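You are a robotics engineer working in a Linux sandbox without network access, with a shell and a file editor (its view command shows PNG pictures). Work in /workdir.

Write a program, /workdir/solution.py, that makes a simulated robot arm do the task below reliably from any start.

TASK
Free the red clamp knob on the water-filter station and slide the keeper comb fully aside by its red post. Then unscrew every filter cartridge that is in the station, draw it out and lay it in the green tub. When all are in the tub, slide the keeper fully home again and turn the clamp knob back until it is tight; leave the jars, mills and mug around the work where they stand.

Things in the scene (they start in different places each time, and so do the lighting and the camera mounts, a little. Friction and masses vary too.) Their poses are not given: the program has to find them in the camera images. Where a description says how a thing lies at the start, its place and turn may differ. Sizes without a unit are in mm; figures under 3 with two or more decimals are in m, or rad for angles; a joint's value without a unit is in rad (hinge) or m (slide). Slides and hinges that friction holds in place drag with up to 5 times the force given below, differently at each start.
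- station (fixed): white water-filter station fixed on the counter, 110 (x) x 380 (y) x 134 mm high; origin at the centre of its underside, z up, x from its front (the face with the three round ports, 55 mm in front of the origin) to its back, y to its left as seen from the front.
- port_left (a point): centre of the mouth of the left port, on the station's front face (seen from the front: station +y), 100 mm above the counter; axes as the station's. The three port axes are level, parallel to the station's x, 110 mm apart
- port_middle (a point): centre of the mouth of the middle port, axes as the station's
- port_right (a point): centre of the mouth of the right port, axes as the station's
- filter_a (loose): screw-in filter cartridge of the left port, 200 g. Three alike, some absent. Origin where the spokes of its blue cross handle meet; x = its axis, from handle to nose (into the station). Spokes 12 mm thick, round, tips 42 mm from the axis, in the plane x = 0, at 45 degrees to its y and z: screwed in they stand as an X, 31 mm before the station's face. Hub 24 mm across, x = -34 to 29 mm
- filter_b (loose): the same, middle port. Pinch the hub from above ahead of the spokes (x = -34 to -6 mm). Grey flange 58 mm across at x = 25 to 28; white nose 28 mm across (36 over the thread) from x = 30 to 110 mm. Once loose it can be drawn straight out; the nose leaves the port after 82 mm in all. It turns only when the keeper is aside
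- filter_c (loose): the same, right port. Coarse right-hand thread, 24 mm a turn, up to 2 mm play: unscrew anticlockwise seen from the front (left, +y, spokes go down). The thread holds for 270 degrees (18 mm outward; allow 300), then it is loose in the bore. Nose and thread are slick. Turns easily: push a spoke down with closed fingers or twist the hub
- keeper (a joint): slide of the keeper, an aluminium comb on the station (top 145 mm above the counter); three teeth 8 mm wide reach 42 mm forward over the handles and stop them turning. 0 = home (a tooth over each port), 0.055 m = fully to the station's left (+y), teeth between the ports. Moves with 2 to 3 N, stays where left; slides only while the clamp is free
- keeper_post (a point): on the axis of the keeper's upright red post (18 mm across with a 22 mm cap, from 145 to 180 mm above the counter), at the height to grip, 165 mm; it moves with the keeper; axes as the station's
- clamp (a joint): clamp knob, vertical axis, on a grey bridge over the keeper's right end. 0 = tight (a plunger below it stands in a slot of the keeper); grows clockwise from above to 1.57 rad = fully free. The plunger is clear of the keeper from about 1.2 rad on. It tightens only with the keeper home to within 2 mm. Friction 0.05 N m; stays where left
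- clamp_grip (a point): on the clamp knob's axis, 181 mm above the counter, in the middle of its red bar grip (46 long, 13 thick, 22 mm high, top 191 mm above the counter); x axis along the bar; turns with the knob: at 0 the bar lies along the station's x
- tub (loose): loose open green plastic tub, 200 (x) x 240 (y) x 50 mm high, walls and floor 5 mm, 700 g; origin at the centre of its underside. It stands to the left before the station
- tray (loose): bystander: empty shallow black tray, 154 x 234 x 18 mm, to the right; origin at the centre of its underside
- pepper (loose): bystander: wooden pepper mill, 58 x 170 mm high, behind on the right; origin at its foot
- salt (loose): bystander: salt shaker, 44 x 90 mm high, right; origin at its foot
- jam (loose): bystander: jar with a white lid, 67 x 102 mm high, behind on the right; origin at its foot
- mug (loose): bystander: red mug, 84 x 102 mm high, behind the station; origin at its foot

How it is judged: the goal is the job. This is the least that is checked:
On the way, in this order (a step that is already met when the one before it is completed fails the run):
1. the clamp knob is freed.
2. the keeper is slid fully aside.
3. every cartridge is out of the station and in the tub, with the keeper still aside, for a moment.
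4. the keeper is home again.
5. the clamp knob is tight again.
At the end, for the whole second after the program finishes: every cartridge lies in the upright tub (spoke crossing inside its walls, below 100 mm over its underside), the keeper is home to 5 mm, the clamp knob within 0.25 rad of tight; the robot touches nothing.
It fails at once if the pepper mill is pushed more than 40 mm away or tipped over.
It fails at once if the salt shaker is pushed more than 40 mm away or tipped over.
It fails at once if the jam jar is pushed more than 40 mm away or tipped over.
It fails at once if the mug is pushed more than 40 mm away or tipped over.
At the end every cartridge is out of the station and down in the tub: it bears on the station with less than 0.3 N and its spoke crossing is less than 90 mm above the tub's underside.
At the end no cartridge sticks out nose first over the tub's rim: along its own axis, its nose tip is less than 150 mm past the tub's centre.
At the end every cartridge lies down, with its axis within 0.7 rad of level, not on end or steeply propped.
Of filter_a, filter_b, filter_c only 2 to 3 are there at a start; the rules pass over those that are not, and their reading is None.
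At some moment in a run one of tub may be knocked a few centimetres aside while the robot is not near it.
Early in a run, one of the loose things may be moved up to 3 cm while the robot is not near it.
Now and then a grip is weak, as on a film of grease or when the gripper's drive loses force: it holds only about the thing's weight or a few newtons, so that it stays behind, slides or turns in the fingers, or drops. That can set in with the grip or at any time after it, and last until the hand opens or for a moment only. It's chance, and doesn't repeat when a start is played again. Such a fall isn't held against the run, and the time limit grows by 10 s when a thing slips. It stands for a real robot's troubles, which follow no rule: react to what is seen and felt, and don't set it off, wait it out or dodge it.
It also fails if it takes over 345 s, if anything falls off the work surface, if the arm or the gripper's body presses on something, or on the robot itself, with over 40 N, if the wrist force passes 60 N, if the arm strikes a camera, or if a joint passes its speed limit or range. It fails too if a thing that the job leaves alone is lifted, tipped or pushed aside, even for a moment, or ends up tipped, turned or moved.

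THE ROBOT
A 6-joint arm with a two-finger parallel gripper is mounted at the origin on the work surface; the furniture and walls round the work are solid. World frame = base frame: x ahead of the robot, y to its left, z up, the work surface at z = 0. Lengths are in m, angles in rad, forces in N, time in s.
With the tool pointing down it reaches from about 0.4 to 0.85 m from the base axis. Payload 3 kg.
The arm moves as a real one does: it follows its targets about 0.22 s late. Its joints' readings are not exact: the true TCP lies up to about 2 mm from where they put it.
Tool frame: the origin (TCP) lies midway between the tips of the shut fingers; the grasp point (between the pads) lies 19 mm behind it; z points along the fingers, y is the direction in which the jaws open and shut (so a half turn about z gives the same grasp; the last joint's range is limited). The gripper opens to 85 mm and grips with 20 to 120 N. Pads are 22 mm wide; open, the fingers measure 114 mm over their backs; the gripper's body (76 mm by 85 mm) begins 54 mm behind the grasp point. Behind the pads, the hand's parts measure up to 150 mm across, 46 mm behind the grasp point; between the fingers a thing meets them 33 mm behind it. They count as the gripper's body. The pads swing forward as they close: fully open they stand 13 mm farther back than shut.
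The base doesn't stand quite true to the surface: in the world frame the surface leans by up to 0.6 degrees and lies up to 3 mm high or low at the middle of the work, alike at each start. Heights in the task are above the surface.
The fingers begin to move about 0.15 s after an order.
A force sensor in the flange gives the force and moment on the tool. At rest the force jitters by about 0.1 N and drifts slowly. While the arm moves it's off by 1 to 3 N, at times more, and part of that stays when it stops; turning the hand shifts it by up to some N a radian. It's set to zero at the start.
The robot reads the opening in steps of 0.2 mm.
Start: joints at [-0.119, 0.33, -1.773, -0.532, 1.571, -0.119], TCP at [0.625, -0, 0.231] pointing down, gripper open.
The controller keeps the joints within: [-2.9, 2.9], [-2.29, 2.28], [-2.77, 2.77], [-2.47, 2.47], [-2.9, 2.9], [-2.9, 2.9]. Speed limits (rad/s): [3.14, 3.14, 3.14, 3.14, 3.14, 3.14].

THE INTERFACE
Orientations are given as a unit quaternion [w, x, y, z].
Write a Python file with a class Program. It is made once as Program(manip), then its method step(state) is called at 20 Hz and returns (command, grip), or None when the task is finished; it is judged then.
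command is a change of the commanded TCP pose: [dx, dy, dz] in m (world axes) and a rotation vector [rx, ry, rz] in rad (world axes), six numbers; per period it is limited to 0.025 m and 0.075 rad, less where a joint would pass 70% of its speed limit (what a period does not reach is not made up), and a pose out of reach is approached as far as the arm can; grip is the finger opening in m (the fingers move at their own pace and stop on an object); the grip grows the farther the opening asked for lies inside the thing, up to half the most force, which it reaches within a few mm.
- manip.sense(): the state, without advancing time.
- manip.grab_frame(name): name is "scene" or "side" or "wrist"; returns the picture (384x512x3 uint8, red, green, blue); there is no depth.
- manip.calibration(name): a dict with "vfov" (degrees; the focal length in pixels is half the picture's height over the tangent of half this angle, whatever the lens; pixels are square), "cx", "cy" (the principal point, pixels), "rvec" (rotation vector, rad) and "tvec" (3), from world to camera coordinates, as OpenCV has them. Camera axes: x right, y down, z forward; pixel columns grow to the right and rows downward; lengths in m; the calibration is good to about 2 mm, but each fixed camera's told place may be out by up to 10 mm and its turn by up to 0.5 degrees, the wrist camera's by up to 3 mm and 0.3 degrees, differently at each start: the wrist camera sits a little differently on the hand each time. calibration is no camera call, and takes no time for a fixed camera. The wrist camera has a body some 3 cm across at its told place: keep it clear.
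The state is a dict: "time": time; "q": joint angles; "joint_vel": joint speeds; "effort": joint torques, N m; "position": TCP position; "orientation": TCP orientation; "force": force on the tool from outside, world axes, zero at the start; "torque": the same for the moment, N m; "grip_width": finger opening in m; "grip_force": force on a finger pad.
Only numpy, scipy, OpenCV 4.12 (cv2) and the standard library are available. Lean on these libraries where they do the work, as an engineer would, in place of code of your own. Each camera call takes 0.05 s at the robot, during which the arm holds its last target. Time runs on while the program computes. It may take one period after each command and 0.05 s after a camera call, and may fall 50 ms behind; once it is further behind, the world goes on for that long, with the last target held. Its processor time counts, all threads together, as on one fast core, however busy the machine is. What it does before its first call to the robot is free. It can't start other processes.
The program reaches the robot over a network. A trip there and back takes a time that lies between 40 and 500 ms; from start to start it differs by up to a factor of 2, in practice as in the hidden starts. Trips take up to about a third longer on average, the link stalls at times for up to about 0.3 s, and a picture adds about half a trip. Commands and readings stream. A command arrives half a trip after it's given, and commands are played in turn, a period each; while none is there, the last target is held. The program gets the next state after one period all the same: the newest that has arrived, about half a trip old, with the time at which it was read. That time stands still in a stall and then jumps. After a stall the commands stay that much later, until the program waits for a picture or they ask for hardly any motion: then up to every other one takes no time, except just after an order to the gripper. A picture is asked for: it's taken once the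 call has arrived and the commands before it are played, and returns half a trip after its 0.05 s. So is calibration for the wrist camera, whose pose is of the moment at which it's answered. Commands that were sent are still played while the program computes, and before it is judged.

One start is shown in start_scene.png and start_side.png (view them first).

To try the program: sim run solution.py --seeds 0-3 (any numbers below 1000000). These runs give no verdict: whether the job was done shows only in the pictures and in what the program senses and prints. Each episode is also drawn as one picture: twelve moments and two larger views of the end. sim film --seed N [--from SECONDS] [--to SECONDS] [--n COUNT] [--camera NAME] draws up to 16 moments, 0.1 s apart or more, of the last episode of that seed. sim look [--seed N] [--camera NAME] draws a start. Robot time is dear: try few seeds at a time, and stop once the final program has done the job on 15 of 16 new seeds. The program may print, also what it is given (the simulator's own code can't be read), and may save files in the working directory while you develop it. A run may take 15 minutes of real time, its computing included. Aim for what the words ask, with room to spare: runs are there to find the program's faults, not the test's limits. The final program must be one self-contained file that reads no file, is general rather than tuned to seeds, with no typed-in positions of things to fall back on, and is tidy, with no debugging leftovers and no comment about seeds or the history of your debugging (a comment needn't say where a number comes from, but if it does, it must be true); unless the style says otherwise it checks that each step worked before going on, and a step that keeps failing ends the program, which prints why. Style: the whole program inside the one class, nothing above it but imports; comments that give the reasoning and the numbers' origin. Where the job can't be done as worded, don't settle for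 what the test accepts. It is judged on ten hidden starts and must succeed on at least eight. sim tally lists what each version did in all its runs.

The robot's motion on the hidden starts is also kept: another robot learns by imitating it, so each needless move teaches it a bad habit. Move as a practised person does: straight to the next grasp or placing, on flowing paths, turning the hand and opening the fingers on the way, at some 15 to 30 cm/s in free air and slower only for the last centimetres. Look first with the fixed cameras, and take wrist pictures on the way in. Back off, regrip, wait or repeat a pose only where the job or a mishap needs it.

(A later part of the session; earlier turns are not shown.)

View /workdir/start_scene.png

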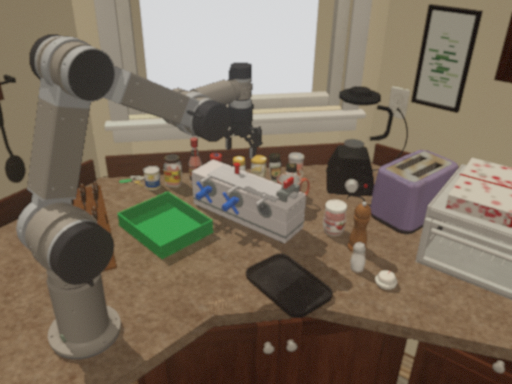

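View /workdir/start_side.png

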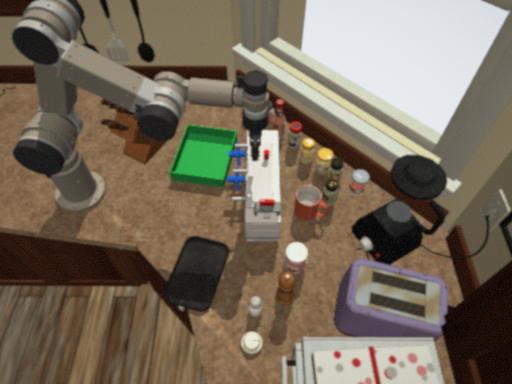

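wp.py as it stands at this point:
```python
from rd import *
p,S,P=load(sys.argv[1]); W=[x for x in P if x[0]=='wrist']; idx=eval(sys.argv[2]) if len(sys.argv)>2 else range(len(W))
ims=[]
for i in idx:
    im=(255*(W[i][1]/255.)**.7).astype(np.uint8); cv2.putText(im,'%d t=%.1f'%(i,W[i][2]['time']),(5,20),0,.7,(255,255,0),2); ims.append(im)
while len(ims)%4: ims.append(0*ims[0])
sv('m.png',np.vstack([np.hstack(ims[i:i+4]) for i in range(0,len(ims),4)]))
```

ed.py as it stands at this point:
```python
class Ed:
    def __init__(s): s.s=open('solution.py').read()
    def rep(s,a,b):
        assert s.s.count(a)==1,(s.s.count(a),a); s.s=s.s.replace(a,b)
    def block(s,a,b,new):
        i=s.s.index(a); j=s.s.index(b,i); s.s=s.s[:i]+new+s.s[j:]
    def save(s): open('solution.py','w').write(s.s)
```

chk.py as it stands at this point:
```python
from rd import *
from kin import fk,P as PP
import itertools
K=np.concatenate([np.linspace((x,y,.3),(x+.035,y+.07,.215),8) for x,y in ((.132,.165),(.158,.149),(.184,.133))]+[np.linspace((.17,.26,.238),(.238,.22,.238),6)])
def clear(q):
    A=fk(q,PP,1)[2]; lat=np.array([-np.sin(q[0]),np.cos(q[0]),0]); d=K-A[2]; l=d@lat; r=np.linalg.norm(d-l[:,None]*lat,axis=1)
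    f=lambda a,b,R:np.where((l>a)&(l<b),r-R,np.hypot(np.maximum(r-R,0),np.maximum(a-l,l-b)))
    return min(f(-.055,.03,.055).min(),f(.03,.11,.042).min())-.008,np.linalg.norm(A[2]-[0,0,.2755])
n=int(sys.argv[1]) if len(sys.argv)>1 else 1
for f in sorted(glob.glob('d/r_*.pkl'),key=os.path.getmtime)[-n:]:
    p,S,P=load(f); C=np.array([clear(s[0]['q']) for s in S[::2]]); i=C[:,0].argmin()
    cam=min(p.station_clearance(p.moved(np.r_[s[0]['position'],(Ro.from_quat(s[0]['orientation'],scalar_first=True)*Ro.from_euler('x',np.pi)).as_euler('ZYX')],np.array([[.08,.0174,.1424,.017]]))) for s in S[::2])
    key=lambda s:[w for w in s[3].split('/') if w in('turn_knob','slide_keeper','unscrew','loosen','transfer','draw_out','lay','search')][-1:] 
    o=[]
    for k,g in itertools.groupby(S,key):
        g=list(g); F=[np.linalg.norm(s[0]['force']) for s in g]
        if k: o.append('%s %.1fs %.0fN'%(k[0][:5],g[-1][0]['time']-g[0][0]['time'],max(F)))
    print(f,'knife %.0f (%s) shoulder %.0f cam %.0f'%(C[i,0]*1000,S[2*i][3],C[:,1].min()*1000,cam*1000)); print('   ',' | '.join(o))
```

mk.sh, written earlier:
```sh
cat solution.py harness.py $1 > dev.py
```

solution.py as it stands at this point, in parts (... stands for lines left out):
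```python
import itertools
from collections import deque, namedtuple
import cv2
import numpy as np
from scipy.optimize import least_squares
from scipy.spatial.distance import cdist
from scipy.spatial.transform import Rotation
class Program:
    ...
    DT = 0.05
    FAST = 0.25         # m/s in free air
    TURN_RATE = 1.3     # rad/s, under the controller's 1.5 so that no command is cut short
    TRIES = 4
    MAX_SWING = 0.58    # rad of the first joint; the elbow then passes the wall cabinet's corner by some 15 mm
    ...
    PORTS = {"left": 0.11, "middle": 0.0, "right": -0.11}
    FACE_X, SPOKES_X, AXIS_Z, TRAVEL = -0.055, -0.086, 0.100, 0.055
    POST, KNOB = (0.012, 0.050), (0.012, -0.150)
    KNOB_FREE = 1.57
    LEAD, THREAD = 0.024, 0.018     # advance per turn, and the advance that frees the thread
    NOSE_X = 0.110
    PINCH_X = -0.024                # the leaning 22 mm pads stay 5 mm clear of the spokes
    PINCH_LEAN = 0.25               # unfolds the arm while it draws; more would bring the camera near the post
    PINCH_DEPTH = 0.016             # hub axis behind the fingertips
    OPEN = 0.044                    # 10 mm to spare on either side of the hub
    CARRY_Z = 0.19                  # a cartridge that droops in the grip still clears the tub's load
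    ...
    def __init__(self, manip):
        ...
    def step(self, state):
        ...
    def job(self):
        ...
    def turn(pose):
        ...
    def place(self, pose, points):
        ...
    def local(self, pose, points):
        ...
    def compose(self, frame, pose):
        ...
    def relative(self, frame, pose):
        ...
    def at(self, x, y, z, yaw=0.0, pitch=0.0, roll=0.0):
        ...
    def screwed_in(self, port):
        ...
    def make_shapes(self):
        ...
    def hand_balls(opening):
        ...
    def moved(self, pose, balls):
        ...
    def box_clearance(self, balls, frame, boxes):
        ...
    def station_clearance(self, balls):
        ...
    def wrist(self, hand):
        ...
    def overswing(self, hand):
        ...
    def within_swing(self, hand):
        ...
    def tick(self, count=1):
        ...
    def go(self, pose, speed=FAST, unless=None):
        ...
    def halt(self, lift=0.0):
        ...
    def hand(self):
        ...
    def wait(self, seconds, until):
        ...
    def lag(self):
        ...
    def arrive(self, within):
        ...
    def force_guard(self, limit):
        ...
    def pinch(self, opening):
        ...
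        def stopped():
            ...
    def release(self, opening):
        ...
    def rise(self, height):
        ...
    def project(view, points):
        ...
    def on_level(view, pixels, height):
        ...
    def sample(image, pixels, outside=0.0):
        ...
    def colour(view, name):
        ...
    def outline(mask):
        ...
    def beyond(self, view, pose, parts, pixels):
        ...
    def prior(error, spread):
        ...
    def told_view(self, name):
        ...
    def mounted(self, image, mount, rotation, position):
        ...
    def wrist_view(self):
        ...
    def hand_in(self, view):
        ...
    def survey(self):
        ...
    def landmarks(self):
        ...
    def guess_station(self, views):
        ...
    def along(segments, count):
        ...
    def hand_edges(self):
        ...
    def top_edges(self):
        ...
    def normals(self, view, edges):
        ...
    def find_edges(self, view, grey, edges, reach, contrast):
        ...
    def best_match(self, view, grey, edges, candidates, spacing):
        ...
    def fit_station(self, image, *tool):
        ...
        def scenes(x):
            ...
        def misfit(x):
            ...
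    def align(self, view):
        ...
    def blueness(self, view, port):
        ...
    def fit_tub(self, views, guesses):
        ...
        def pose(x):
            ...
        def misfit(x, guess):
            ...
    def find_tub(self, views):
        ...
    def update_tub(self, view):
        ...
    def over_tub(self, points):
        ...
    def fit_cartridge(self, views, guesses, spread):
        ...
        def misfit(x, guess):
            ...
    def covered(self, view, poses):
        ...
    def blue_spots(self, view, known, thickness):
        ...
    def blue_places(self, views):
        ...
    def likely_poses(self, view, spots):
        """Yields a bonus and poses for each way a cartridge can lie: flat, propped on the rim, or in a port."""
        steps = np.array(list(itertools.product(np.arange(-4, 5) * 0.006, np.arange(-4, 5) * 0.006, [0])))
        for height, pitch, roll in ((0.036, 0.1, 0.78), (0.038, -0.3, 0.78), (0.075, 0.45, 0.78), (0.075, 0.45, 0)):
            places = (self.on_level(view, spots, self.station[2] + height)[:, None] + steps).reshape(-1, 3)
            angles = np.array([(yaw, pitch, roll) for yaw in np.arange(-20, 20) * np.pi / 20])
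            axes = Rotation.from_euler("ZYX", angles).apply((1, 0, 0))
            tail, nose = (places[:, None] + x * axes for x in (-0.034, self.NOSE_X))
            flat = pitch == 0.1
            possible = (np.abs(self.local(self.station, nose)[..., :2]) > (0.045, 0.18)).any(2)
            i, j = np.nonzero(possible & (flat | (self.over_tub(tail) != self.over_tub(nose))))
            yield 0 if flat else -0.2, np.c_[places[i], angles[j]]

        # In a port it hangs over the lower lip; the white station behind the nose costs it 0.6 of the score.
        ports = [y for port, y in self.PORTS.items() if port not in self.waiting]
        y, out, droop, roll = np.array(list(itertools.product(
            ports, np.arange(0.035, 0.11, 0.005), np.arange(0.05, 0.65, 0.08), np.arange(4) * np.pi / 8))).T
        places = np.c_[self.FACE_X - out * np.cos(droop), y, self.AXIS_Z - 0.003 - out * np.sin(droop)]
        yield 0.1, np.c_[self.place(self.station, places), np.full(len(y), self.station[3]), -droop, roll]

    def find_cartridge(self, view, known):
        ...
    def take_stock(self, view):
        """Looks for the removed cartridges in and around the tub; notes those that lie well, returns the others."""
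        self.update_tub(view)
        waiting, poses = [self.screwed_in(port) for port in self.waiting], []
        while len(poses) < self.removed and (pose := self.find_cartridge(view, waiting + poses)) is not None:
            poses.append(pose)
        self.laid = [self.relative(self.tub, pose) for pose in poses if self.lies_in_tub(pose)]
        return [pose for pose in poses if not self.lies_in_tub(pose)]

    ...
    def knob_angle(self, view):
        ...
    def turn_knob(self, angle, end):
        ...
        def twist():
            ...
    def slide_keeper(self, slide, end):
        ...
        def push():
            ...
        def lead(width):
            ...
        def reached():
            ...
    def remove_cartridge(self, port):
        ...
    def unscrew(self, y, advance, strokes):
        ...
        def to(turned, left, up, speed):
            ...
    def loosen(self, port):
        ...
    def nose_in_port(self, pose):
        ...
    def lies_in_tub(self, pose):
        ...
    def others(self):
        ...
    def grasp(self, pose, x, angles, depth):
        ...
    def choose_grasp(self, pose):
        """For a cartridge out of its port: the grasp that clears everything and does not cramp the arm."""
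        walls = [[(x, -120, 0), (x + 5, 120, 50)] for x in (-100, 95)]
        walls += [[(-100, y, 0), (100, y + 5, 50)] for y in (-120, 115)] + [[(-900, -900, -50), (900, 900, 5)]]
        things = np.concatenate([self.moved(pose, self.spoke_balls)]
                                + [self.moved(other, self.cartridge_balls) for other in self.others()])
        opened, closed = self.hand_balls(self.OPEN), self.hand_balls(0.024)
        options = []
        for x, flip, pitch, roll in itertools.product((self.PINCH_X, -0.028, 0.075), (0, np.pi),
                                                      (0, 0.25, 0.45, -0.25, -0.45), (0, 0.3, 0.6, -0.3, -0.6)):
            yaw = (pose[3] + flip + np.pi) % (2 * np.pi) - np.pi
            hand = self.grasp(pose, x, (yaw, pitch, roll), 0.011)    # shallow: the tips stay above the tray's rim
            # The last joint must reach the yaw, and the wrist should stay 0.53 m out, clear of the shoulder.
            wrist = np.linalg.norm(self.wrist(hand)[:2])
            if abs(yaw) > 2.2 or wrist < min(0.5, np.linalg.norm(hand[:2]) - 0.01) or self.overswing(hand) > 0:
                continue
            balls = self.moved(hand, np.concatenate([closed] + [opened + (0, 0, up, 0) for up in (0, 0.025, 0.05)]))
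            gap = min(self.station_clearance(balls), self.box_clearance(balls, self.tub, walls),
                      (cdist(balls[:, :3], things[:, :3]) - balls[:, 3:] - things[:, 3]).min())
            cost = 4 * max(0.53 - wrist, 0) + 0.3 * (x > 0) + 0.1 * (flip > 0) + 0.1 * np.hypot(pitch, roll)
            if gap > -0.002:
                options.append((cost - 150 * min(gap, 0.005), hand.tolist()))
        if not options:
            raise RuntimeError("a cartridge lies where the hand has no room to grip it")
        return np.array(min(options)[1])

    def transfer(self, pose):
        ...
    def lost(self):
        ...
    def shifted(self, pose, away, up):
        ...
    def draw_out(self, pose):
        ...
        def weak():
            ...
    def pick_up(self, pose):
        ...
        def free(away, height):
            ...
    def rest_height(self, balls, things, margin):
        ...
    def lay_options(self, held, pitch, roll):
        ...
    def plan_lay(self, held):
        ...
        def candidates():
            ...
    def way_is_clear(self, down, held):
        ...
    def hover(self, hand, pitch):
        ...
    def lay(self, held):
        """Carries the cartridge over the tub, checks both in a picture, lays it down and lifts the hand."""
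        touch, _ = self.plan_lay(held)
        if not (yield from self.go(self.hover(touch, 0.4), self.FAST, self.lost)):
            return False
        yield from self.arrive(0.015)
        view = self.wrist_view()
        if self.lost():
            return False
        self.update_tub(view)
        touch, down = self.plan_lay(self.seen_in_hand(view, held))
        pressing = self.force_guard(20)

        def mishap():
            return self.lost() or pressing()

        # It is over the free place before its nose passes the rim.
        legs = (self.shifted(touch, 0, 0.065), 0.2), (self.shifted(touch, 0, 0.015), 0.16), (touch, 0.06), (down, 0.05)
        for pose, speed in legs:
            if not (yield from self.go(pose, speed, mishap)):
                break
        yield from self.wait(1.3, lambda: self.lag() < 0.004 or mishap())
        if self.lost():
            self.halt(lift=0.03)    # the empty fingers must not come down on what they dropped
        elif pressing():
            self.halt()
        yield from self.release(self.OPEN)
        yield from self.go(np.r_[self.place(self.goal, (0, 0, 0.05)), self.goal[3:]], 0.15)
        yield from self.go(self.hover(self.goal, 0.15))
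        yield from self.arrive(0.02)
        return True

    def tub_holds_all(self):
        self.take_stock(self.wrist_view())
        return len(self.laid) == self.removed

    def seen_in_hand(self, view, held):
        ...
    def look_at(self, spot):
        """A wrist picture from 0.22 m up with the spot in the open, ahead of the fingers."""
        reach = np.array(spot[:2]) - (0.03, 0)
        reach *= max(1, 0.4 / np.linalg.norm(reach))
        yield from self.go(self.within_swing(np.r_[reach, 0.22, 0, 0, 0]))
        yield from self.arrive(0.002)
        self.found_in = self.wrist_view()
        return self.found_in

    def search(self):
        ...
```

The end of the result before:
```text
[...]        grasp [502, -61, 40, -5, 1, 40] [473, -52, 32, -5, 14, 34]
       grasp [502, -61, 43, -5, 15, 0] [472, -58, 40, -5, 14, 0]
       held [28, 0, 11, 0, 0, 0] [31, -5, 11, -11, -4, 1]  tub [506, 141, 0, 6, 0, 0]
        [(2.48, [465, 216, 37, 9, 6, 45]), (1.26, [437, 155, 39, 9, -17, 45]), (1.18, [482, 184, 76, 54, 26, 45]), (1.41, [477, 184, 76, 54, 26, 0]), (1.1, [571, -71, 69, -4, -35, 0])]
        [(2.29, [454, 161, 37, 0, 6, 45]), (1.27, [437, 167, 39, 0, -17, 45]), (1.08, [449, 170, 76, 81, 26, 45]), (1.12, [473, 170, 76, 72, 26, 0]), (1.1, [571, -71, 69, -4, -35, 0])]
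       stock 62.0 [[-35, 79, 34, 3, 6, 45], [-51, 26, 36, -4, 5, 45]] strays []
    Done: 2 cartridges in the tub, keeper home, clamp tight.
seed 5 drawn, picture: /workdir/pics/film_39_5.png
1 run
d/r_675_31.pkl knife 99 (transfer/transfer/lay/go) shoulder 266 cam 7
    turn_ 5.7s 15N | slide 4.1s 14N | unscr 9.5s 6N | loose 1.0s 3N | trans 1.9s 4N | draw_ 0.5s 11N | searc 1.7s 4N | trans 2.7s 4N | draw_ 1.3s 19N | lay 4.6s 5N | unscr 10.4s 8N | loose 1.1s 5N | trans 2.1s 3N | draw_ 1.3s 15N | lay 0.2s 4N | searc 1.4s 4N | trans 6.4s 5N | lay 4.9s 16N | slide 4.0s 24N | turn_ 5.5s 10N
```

```bash
cd /workdir && python3 wp.py d/r_675_31.pkl "range(1,13)" || python3 wp.py d/r_675_31.pkl; sim film --seed 5 --from 48.2 --to 61 --n 16 --camera side; python3 rd.py 22.4 29 3 d/r_675_31.pkl
```

View /workdir/m.png

```text
picture: /workdir/pics/part_6_5.png
 22.47 p [-135.2    1.4   78.7] c [-135.8    2.1   77.9] F [ 1.6 -1.5  1.5] T [-0.26 -0.14 -0.11] w 22.3/10 gf 59 transfer/transfer/pinch/wait
 22.61 p [-135.2    1.9   78.7] c [-136.4    2.1   78.1] F [ 1.7 -1.6  1.6] T [-0.31 -0.2  -0.13] w 22.3/10 gf 59 transfer/transfer/draw_out/go
 22.77 p [-135.2    2.    78.7] c [-139.2    2.1   79.2] F [ 1.9 -1.9  2. ] T [-0.35 -0.23 -0.14] w 22.3/10 gf 59 transfer/transfer/draw_out/go
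 22.91 p [-136.1    2.1   78.1] c [-143.6    2.1   80.5] F [ 5.6 -2.2  6.4] T [-0.33 -0.74 -0.12] w 22.3/10 gf 59 transfer/transfer/draw_out/go
 23.02 p [-138.4    2.2   76.4] c [-138.1    2.2   76.6] F [ 2.3 -0.   0. ] T [ 0.01 -0.26 -0.06] w 26.8/44 gf 0 search/release
 23.20 p [-143.6    2.3   77.3] c [-138.1    2.2   78.4] F [ 1.  -0.2 -0.1] T [-0.02 -0.25 -0.07] w 27.0/44 gf 0 search/rise/go
 23.35 p [-142.8    2.4   78.2] c [-138.1    2.1   95.5] F [ 1.5 -0.2  0.2] T [ 0.01 -0.26 -0.06] w 34.1/44 gf 0 search/rise/go
 23.52 p [-139.4    2.4   80.2] c [-138.1    2.1  123. ] F [ 1.2  0.4 -0.3] T [-0.02 -0.27 -0.05] w 43.9/44 gf 0 search/rise/go
 23.65 p [-139.1    2.4   85.3] c [-138.1    2.   150.9] F [ 0.8 -0.8 -1.9] T [-0.03 -0.28 -0.05] w 43.9/44 gf 0 search/look_at/go
 23.81 p [-138.1    2.4  106.8] c [-138.2    1.4  179.6] F [ 1.6 -0.9 -2. ] T [-0.04 -0.26 -0.03] w 43.9/44 gf 0 search/look_at/go
 23.97 p [-137.6    2.3  134. ] c [-138.7    0.2  207.5] F [ 0.9 -0.2  0.3] T [-0.01 -0.28 -0.06] w 43.9/44 gf 0 search/look_at/arrive/wait
 24.12 p [-135.5    2.3  164.4] c [-138.9   -0.3  219.1] F [ 3.  -2.1  1.1] T [-0.02 -0.27 -0.02] w 43.9/44 gf 0 search/look_at/arrive/wait
 24.27 p [-135.6    2.2  191.9] c [-138.9   -0.3  219.5] F [ 0.8 -0.5  0.4] T [-0.05 -0.17 -0.03] w 43.9/44 gf 0 search/look_at/arrive/wait
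 24.41 p [-136.1    2.2  209.5] c [-138.9   -0.3  219.5] F [ 0.2 -0.1  0.6] T [-0.02 -0.04 -0.  ] w 43.9/44 gf 0 search/look_at/arrive/wait
 24.56 p [-137.2    1.8  216.8] c [-138.9   -0.3  219.5] F [ 0.4 -0.3 -0.5] T [-0.03 -0.04 -0.01] w 43.9/44 gf 0 search/look_at/arrive/wait
 24.72 p [-138.2    1.5  219.1] c [-138.9   -0.3  219.5] F [ 0.4  0.  -0.1] T [-0.03 -0.03 -0.01] w 43.9/44 gf 0 search/look_at/arrive/wait
 25.12 p [-138.8    1.2  220. ] c [-138.5   -0.4  216.7] F [ 1.  -0.5 -0.3] T [-0.04 -0.07 -0.02] w 43.9/44 gf 0 transfer/transfer/go
 25.28 p [-138.7    0.4  220.1] c [-136.8   -0.5  205. ] F [ 0.5 -0.7 -0.4] T [-0.05 -0.03 -0.01] w 43.9/44 gf 0 transfer/transfer/go
 25.43 p [-138.7   -0.   219. ] c [-134.6   -0.7  190.6] F [ 0.7 -0.1  1.1] T [ 0.   -0.02 -0.01] w 43.9/44 gf 0 transfer/transfer/go
 25.58 p [-137.6   -0.5  208.8] c [-132.5   -0.9  176.1] F [0.3 0.8 0.4] T [ 0.01 -0.01 -0.  ] w 43.9/44 gf 0 transfer/transfer/go
 25.74 p [-135.1   -0.8  194.7] c [-130.4   -1.1  161.6] F [-0.  -0.3  1.1] T [-0.01 -0.05  0.01] w 43.9/44 gf 0 transfer/transfer/go
 25.87 p [-133.2   -0.9  183.2] c [-128.2   -1.3  147.2] F [ 1.4 -0.1  0.4] T [-0.   -0.1  -0.02] w 43.9/44 gf 0 transfer/transfer/go
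 26.03 p [-130.8   -1.2  167.4] c [-126.5   -1.5  132.6] F [0.5 0.2 1.5] T [ 0.03 -0.13 -0.03] w 43.9/44 gf 0 transfer/transfer/go
 26.18 p [-128.6   -1.7  153. ] c [-128.2   -1.6  117.2] F [1.3 0.1 1.1] T [ 0.02 -0.17 -0.05] w 43.9/44 gf 0 transfer/transfer/go
 26.34 p [-127.    -2.3  137.6] c [-132.2   -1.6  101.2] F [2.4 0.7 0.9] T [ 0.04 -0.27 -0.09] w 43.9/44 gf 0 transfer/transfer/go
 26.48 p [-129.2   -2.4  122.5] c [-136.3   -1.5   85.4] F [ 1.  -0.  -1.2] T [ 0.02 -0.21 -0.06] w 43.9/44 gf 0 transfer/transfer/pinch/arrive/wait
 26.62 p [-128.    -2.   111.3] c [-138.8   -1.5   75.6] F [ 1.7 -0.1 -0.4] T [-0.   -0.25 -0.04] w 43.9/44 gf 0 transfer/transfer/pinch/arrive/wait
 26.79 p [-132.8   -1.9   92.7] c [-139.1   -1.5   74.6] F [ 0.1 -0.3  0.2] T [ 0.02 -0.22 -0.03] w 43.9/44 gf 0 transfer/transfer/pinch/arrive/wait
 26.93 p [-135.9   -1.7   82.6] c [-139.1   -1.5   74.6] F [1.9 0.5 0.3] T [ 0.01 -0.25 -0.06] w 43.9/44 gf 0 transfer/transfer/pinch/arrive/wait
 27.09 p [-137.8   -1.6   77.2] c [-139.1   -1.5   74.6] F [ 2.3 -0.2  0.3] T [ 0.01 -0.26 -0.06] w 43.9/10 gf 0 transfer/transfer/pinch/wait
 27.22 p [-138.3   -1.6   76. ] c [-139.1   -1.5   74.6] F [ 1.9 -0.   0.4] T [-0.01 -0.26 -0.06] w 43.9/10 gf 0 transfer/transfer/pinch/wait
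 27.38 p [-138.6   -1.5   75.4] c [-139.1   -1.5   74.6] F [2.  2.8 1. ] T [ 0.47 -0.25 -0.04] w 23.4/10 gf 18 transfer/transfer/pinch/wait
 27.45 p [-138.6   -1.4   75.4] c [-139.1   -1.5   74.6] F [1.1 0.2 2. ] T [ 0.05 -0.11 -0.06] w 22.3/10 gf 58 transfer/transfer/pinch/wait
 27.69 p [-138.6   -1.4   75.4] c [-139.3   -1.5   74.7] F [2.2 0.1 2.4] T [ 0.05 -0.26 -0.05] w 22.3/10 gf 59 transfer/transfer/draw_out/go
 27.84 p [-138.6   -1.4   75.3] c [-141.4   -1.5   75.5] F [2.7 0.4 2.4] T [ 0.05 -0.37 -0.04] w 22.3/10 gf 59 transfer/transfer/draw_out/go
 27.99 p [-138.8   -1.4   75.2] c [-144.9   -1.5   76.7] F [4.8 0.3 3.2] T [ 0.13 -0.65 -0.02] w 22.3/10 gf 59 transfer/transfer/draw_out/go
 28.13 p [-139.7   -1.4   74.5] c [-153.1   -1.5   78.1] F [9.2 0.3 9.1] T [ 0.1  -1.31 -0.04] w 22.3/10 gf 59 transfer/transfer/draw_out/go
 28.29 p [-142.3   -1.5   74.1] c [-167.9   -1.5   79.3] F [12.1  0.4 11.3] T [ 0.08 -1.63 -0.06] w 22.3/10 gf 60 transfer/transfer/draw_out/go
 28.43 p [-148.3   -1.5   74.1] c [-183.9   -1.5   79.6] F [ 6.3 -0.6  5.4] T [ 0.04 -0.77 -0.06] w 22.3/10 gf 59 transfer/transfer/draw_out/go
 28.57 p [-159.6   -1.6   74.6] c [-200.    -1.5   80. ] F [ 1.3  0.6 -2. ] T [ 0.01 -0.28 -0.06] w 22.3/10 gf 59 transfer/transfer/draw_out/go
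 28.74 p [-175.2   -1.8   77.4] c [-214.8   -1.5   92.4] F [ 1.  -0.3 -2.4] T [-0.02 -0.34 -0.08] w 22.3/10 gf 59 transfer/transfer/draw_out/go
 28.87 p [-188.1   -1.9   77.9] c [-227.8   -1.6  122.1] F [ 2.  -0.3 -1.8] T [-0.   -0.3  -0.06] w 22.3/10 gf 59 transfer/transfer/draw_out/go
Traceback (most recent call last):
  File "/workdir/wp.py", line 5, in <module>
    im=(255*(W[i][1]/255.)**.7).astype(np.uint8); cv2.putText(im,'%d t=%.1f'%(i,W[i][2]['time']),(5,20),0,.7,(255,255,0),2); ims.append(im)
             ~^^^
IndexError: list index out of range
```

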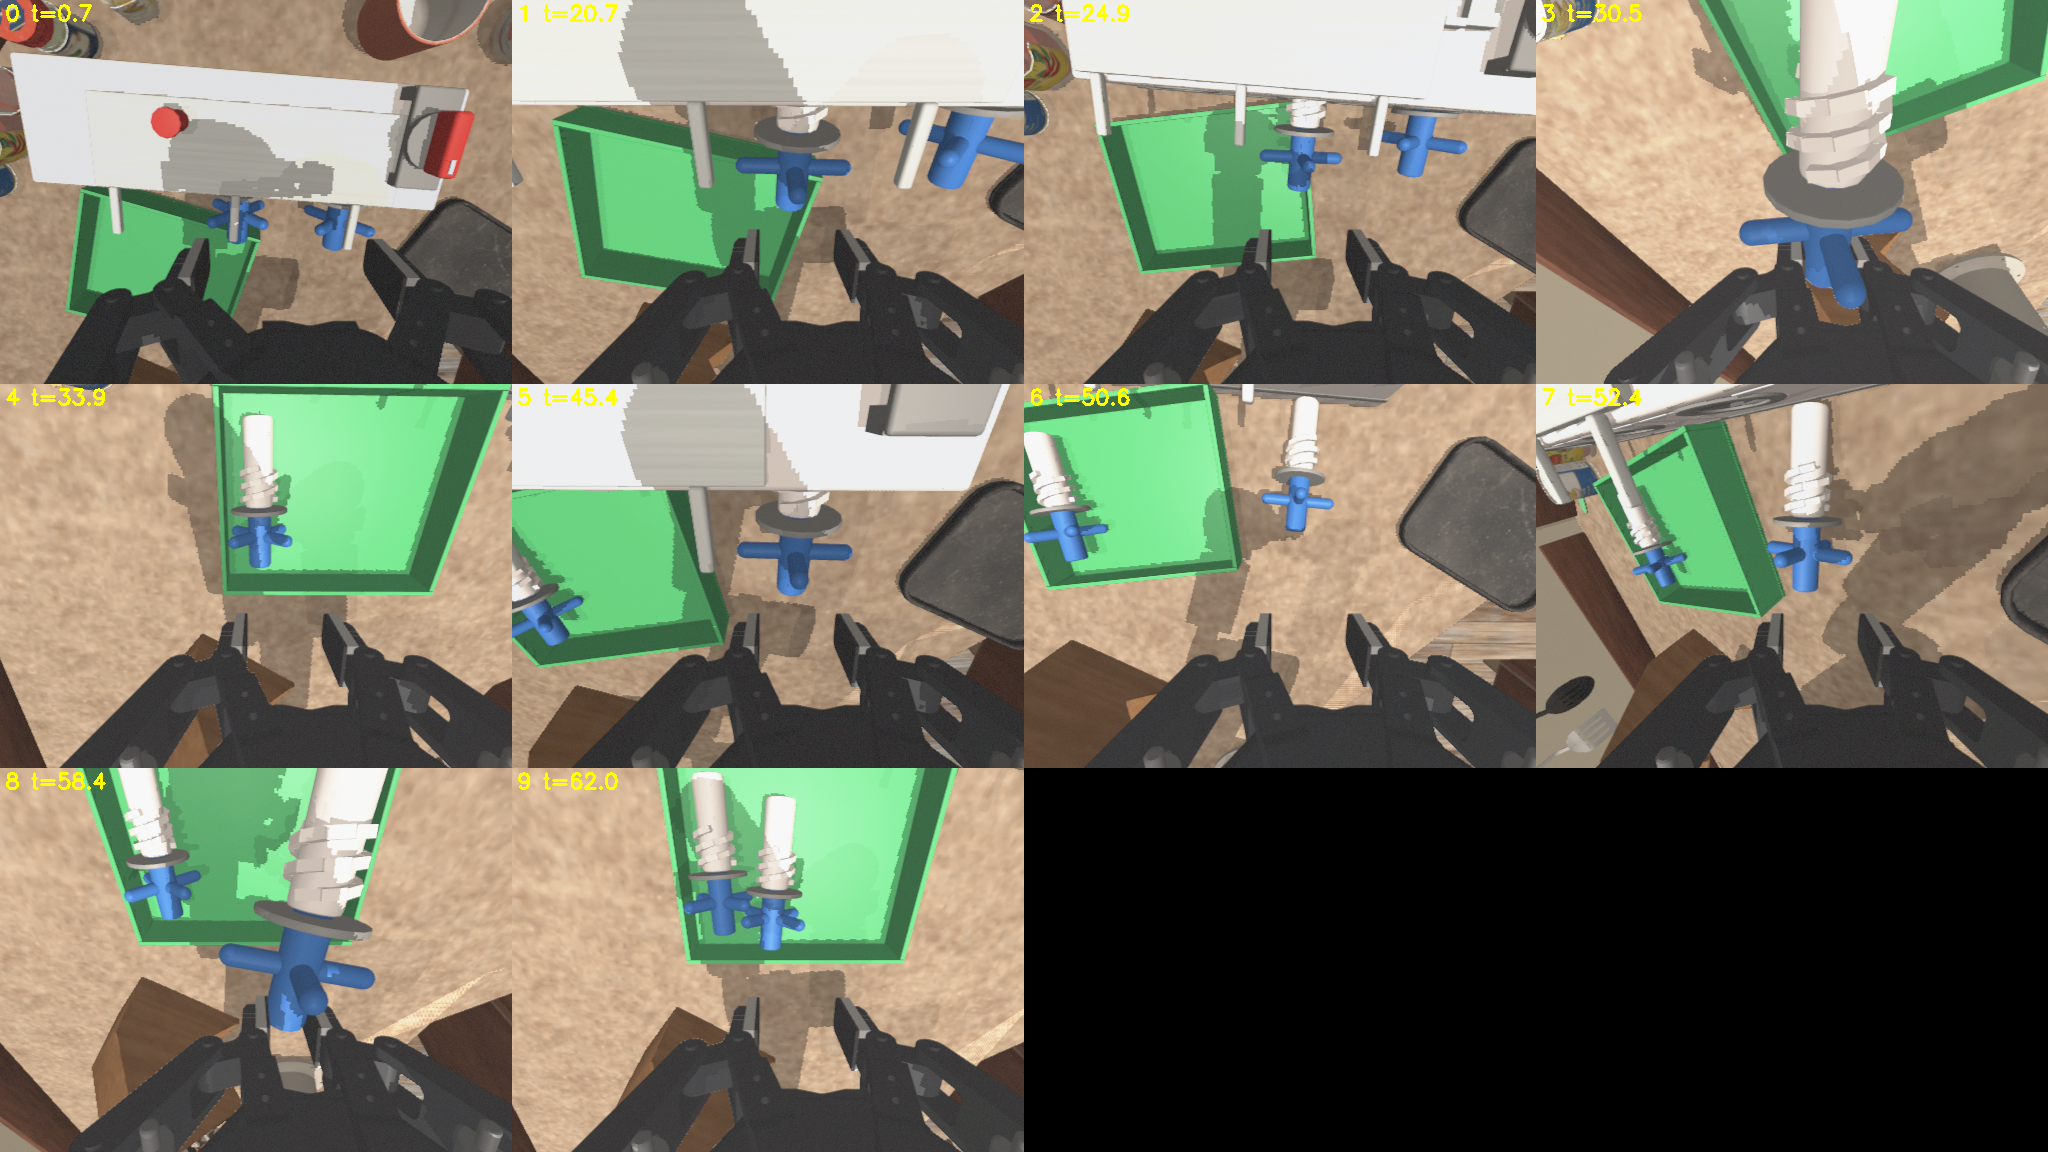

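```bash
cd /workdir && python3 - <<'E'
from ed import Ed
e=Ed()
e.rep("""        for height, pitch, roll in ((0.036, 0.1, 0.78), (0.038, -0.3, 0.78), (0.075, 0.45, 0.78), (0.075, 0.45, 0)):
""","""        for flat, height, pitch, roll in ((True, 0.035, 0.1, 0.78), (True, 0.045, 0.25, 0), (False, 0.038, -0.3, 0.78),
                                          (False, 0.075, 0.45, 0.78), (False, 0.075, 0.45, 0)):
""")
e.rep("            flat = pitch == 0.1\n","")
e.rep("can lie: flat, propped on the rim, or in a port.","can lie: on its spokes, on the rim or in a port.")
e.rep("np.concatenate([self.moved(pose, self.spoke_balls)]","np.concatenate([self.moved(pose, self.spoke_balls - (0, 0, 0, 0.002))]")
e.rep("(self.PINCH_X, -0.028, 0.075)","(-0.022, -0.026, 0.075)")
e.rep("0.3 * (x > 0) + 0.1 * (flip > 0)","6 * abs(x + 0.022) + 0.1 * (flip > 0)")
e.rep("0.011)    # shallow","0.013)    # shallow")
e.rep("""        self.found_in = self.wrist_view()
        return""","""        self.found_in = self.wrist_view()
        self.update_tub(self.found_in)
        return""")
e.rep("""        self.update_tub(view)
        waiting, poses""","""        waiting, poses""")
e.rep("""        self.take_stock(self.wrist_view())
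        return len""","""        view = self.wrist_view()
        self.update_tub(view)
        self.take_stock(view)
        return len""")
e.save()
E
sed -i 's/; s.dbg=1/; s.dbg=0/' inj.py
echo "[(1,1,'lay',0.35,.027,.3),(2,1,'lay',0.3,.0238,.5),(3,1,'lay',2.35,.027,.2)]" > faults.txt; sh mk.sh inj.py; sim run dev.py --seeds 3; python3 chk.py 1; python3 wp.py d/r_653_-6.pkl
```

View /workdir/m.png

```text
seed 3: stopped at 56.68 s: the force at the wrist passed 60 N (56.68 s, 1.2 s of it while the program computed)
  peaks (forces smoothed over 0.04 s; joint_speed as a share of its limit): {'wrist_N': 61.45, 'joint_speed': 0.42}
  printed:
    /workdir/d/r_653_-6.pkl [653, -6, 1, 0, 0, 0] [400, 159, 1, -26, 0, 0] ['left', 'middle', 'right']
    20.5 left out [-21.5   2.6  -5.2] spin 1
    20.5 transfer [-108, 113, 95, -2, -4, 1]
    24.2 FAULT 0
    The left cartridge is not seen lying in the tub; looking for it.
       stock 26.8 [] strays [[-59, 75, 36, 110, -37, 36]]
    26.8 transfer [-272, 261, 36, 84, -37, 36]
       grasp [379, 254, 37, 84, -37, 36] [381, 313, 69, 84, 0, 17]
       grasp [380, 253, 39, 82, -39, 38] [384, 311, 74, 82, 0, 17]
       held [-58, -14, -33, 14, -37, 16] [-58, -14, -33, 14, -37, 16] SAME tub [395, 163, 1, -23, 0, 0]
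       stock 38.8 [[-55, 83, 33, -14, 4, 45]] strays []
    50.0 middle out [-22.2   2.1  -5.2] spin -0
    50.0 transfer [-108, 2, 95, -1, -4, 0]
    53.6 FAULT 1
       held [23, -1, 24, -2, -18, 0] [15, -1, -8, 2, 41, 4]  tub [366, 160, 1, -26, 0, 0]
seed 3 drawn, picture: /workdir/pics/film_40_3.png
1 run
d/r_653_-6.pkl knife 39 (transfer/transfer/pick_up/go) shoulder 238 cam 10
    turn_ 5.6s 6N | slide 4.1s 17N | unscr 9.4s 11N | loose 1.0s 2N | trans 2.1s 4N | draw_ 1.3s 16N | lay 1.0s 5N | searc 1.7s 3N | trans 6.4s 6N | lay 5.4s 5N | unscr 10.3s 7N | loose 0.9s 2N | trans 2.0s 4N | draw_ 1.3s 13N | lay 3.3s 35N
```

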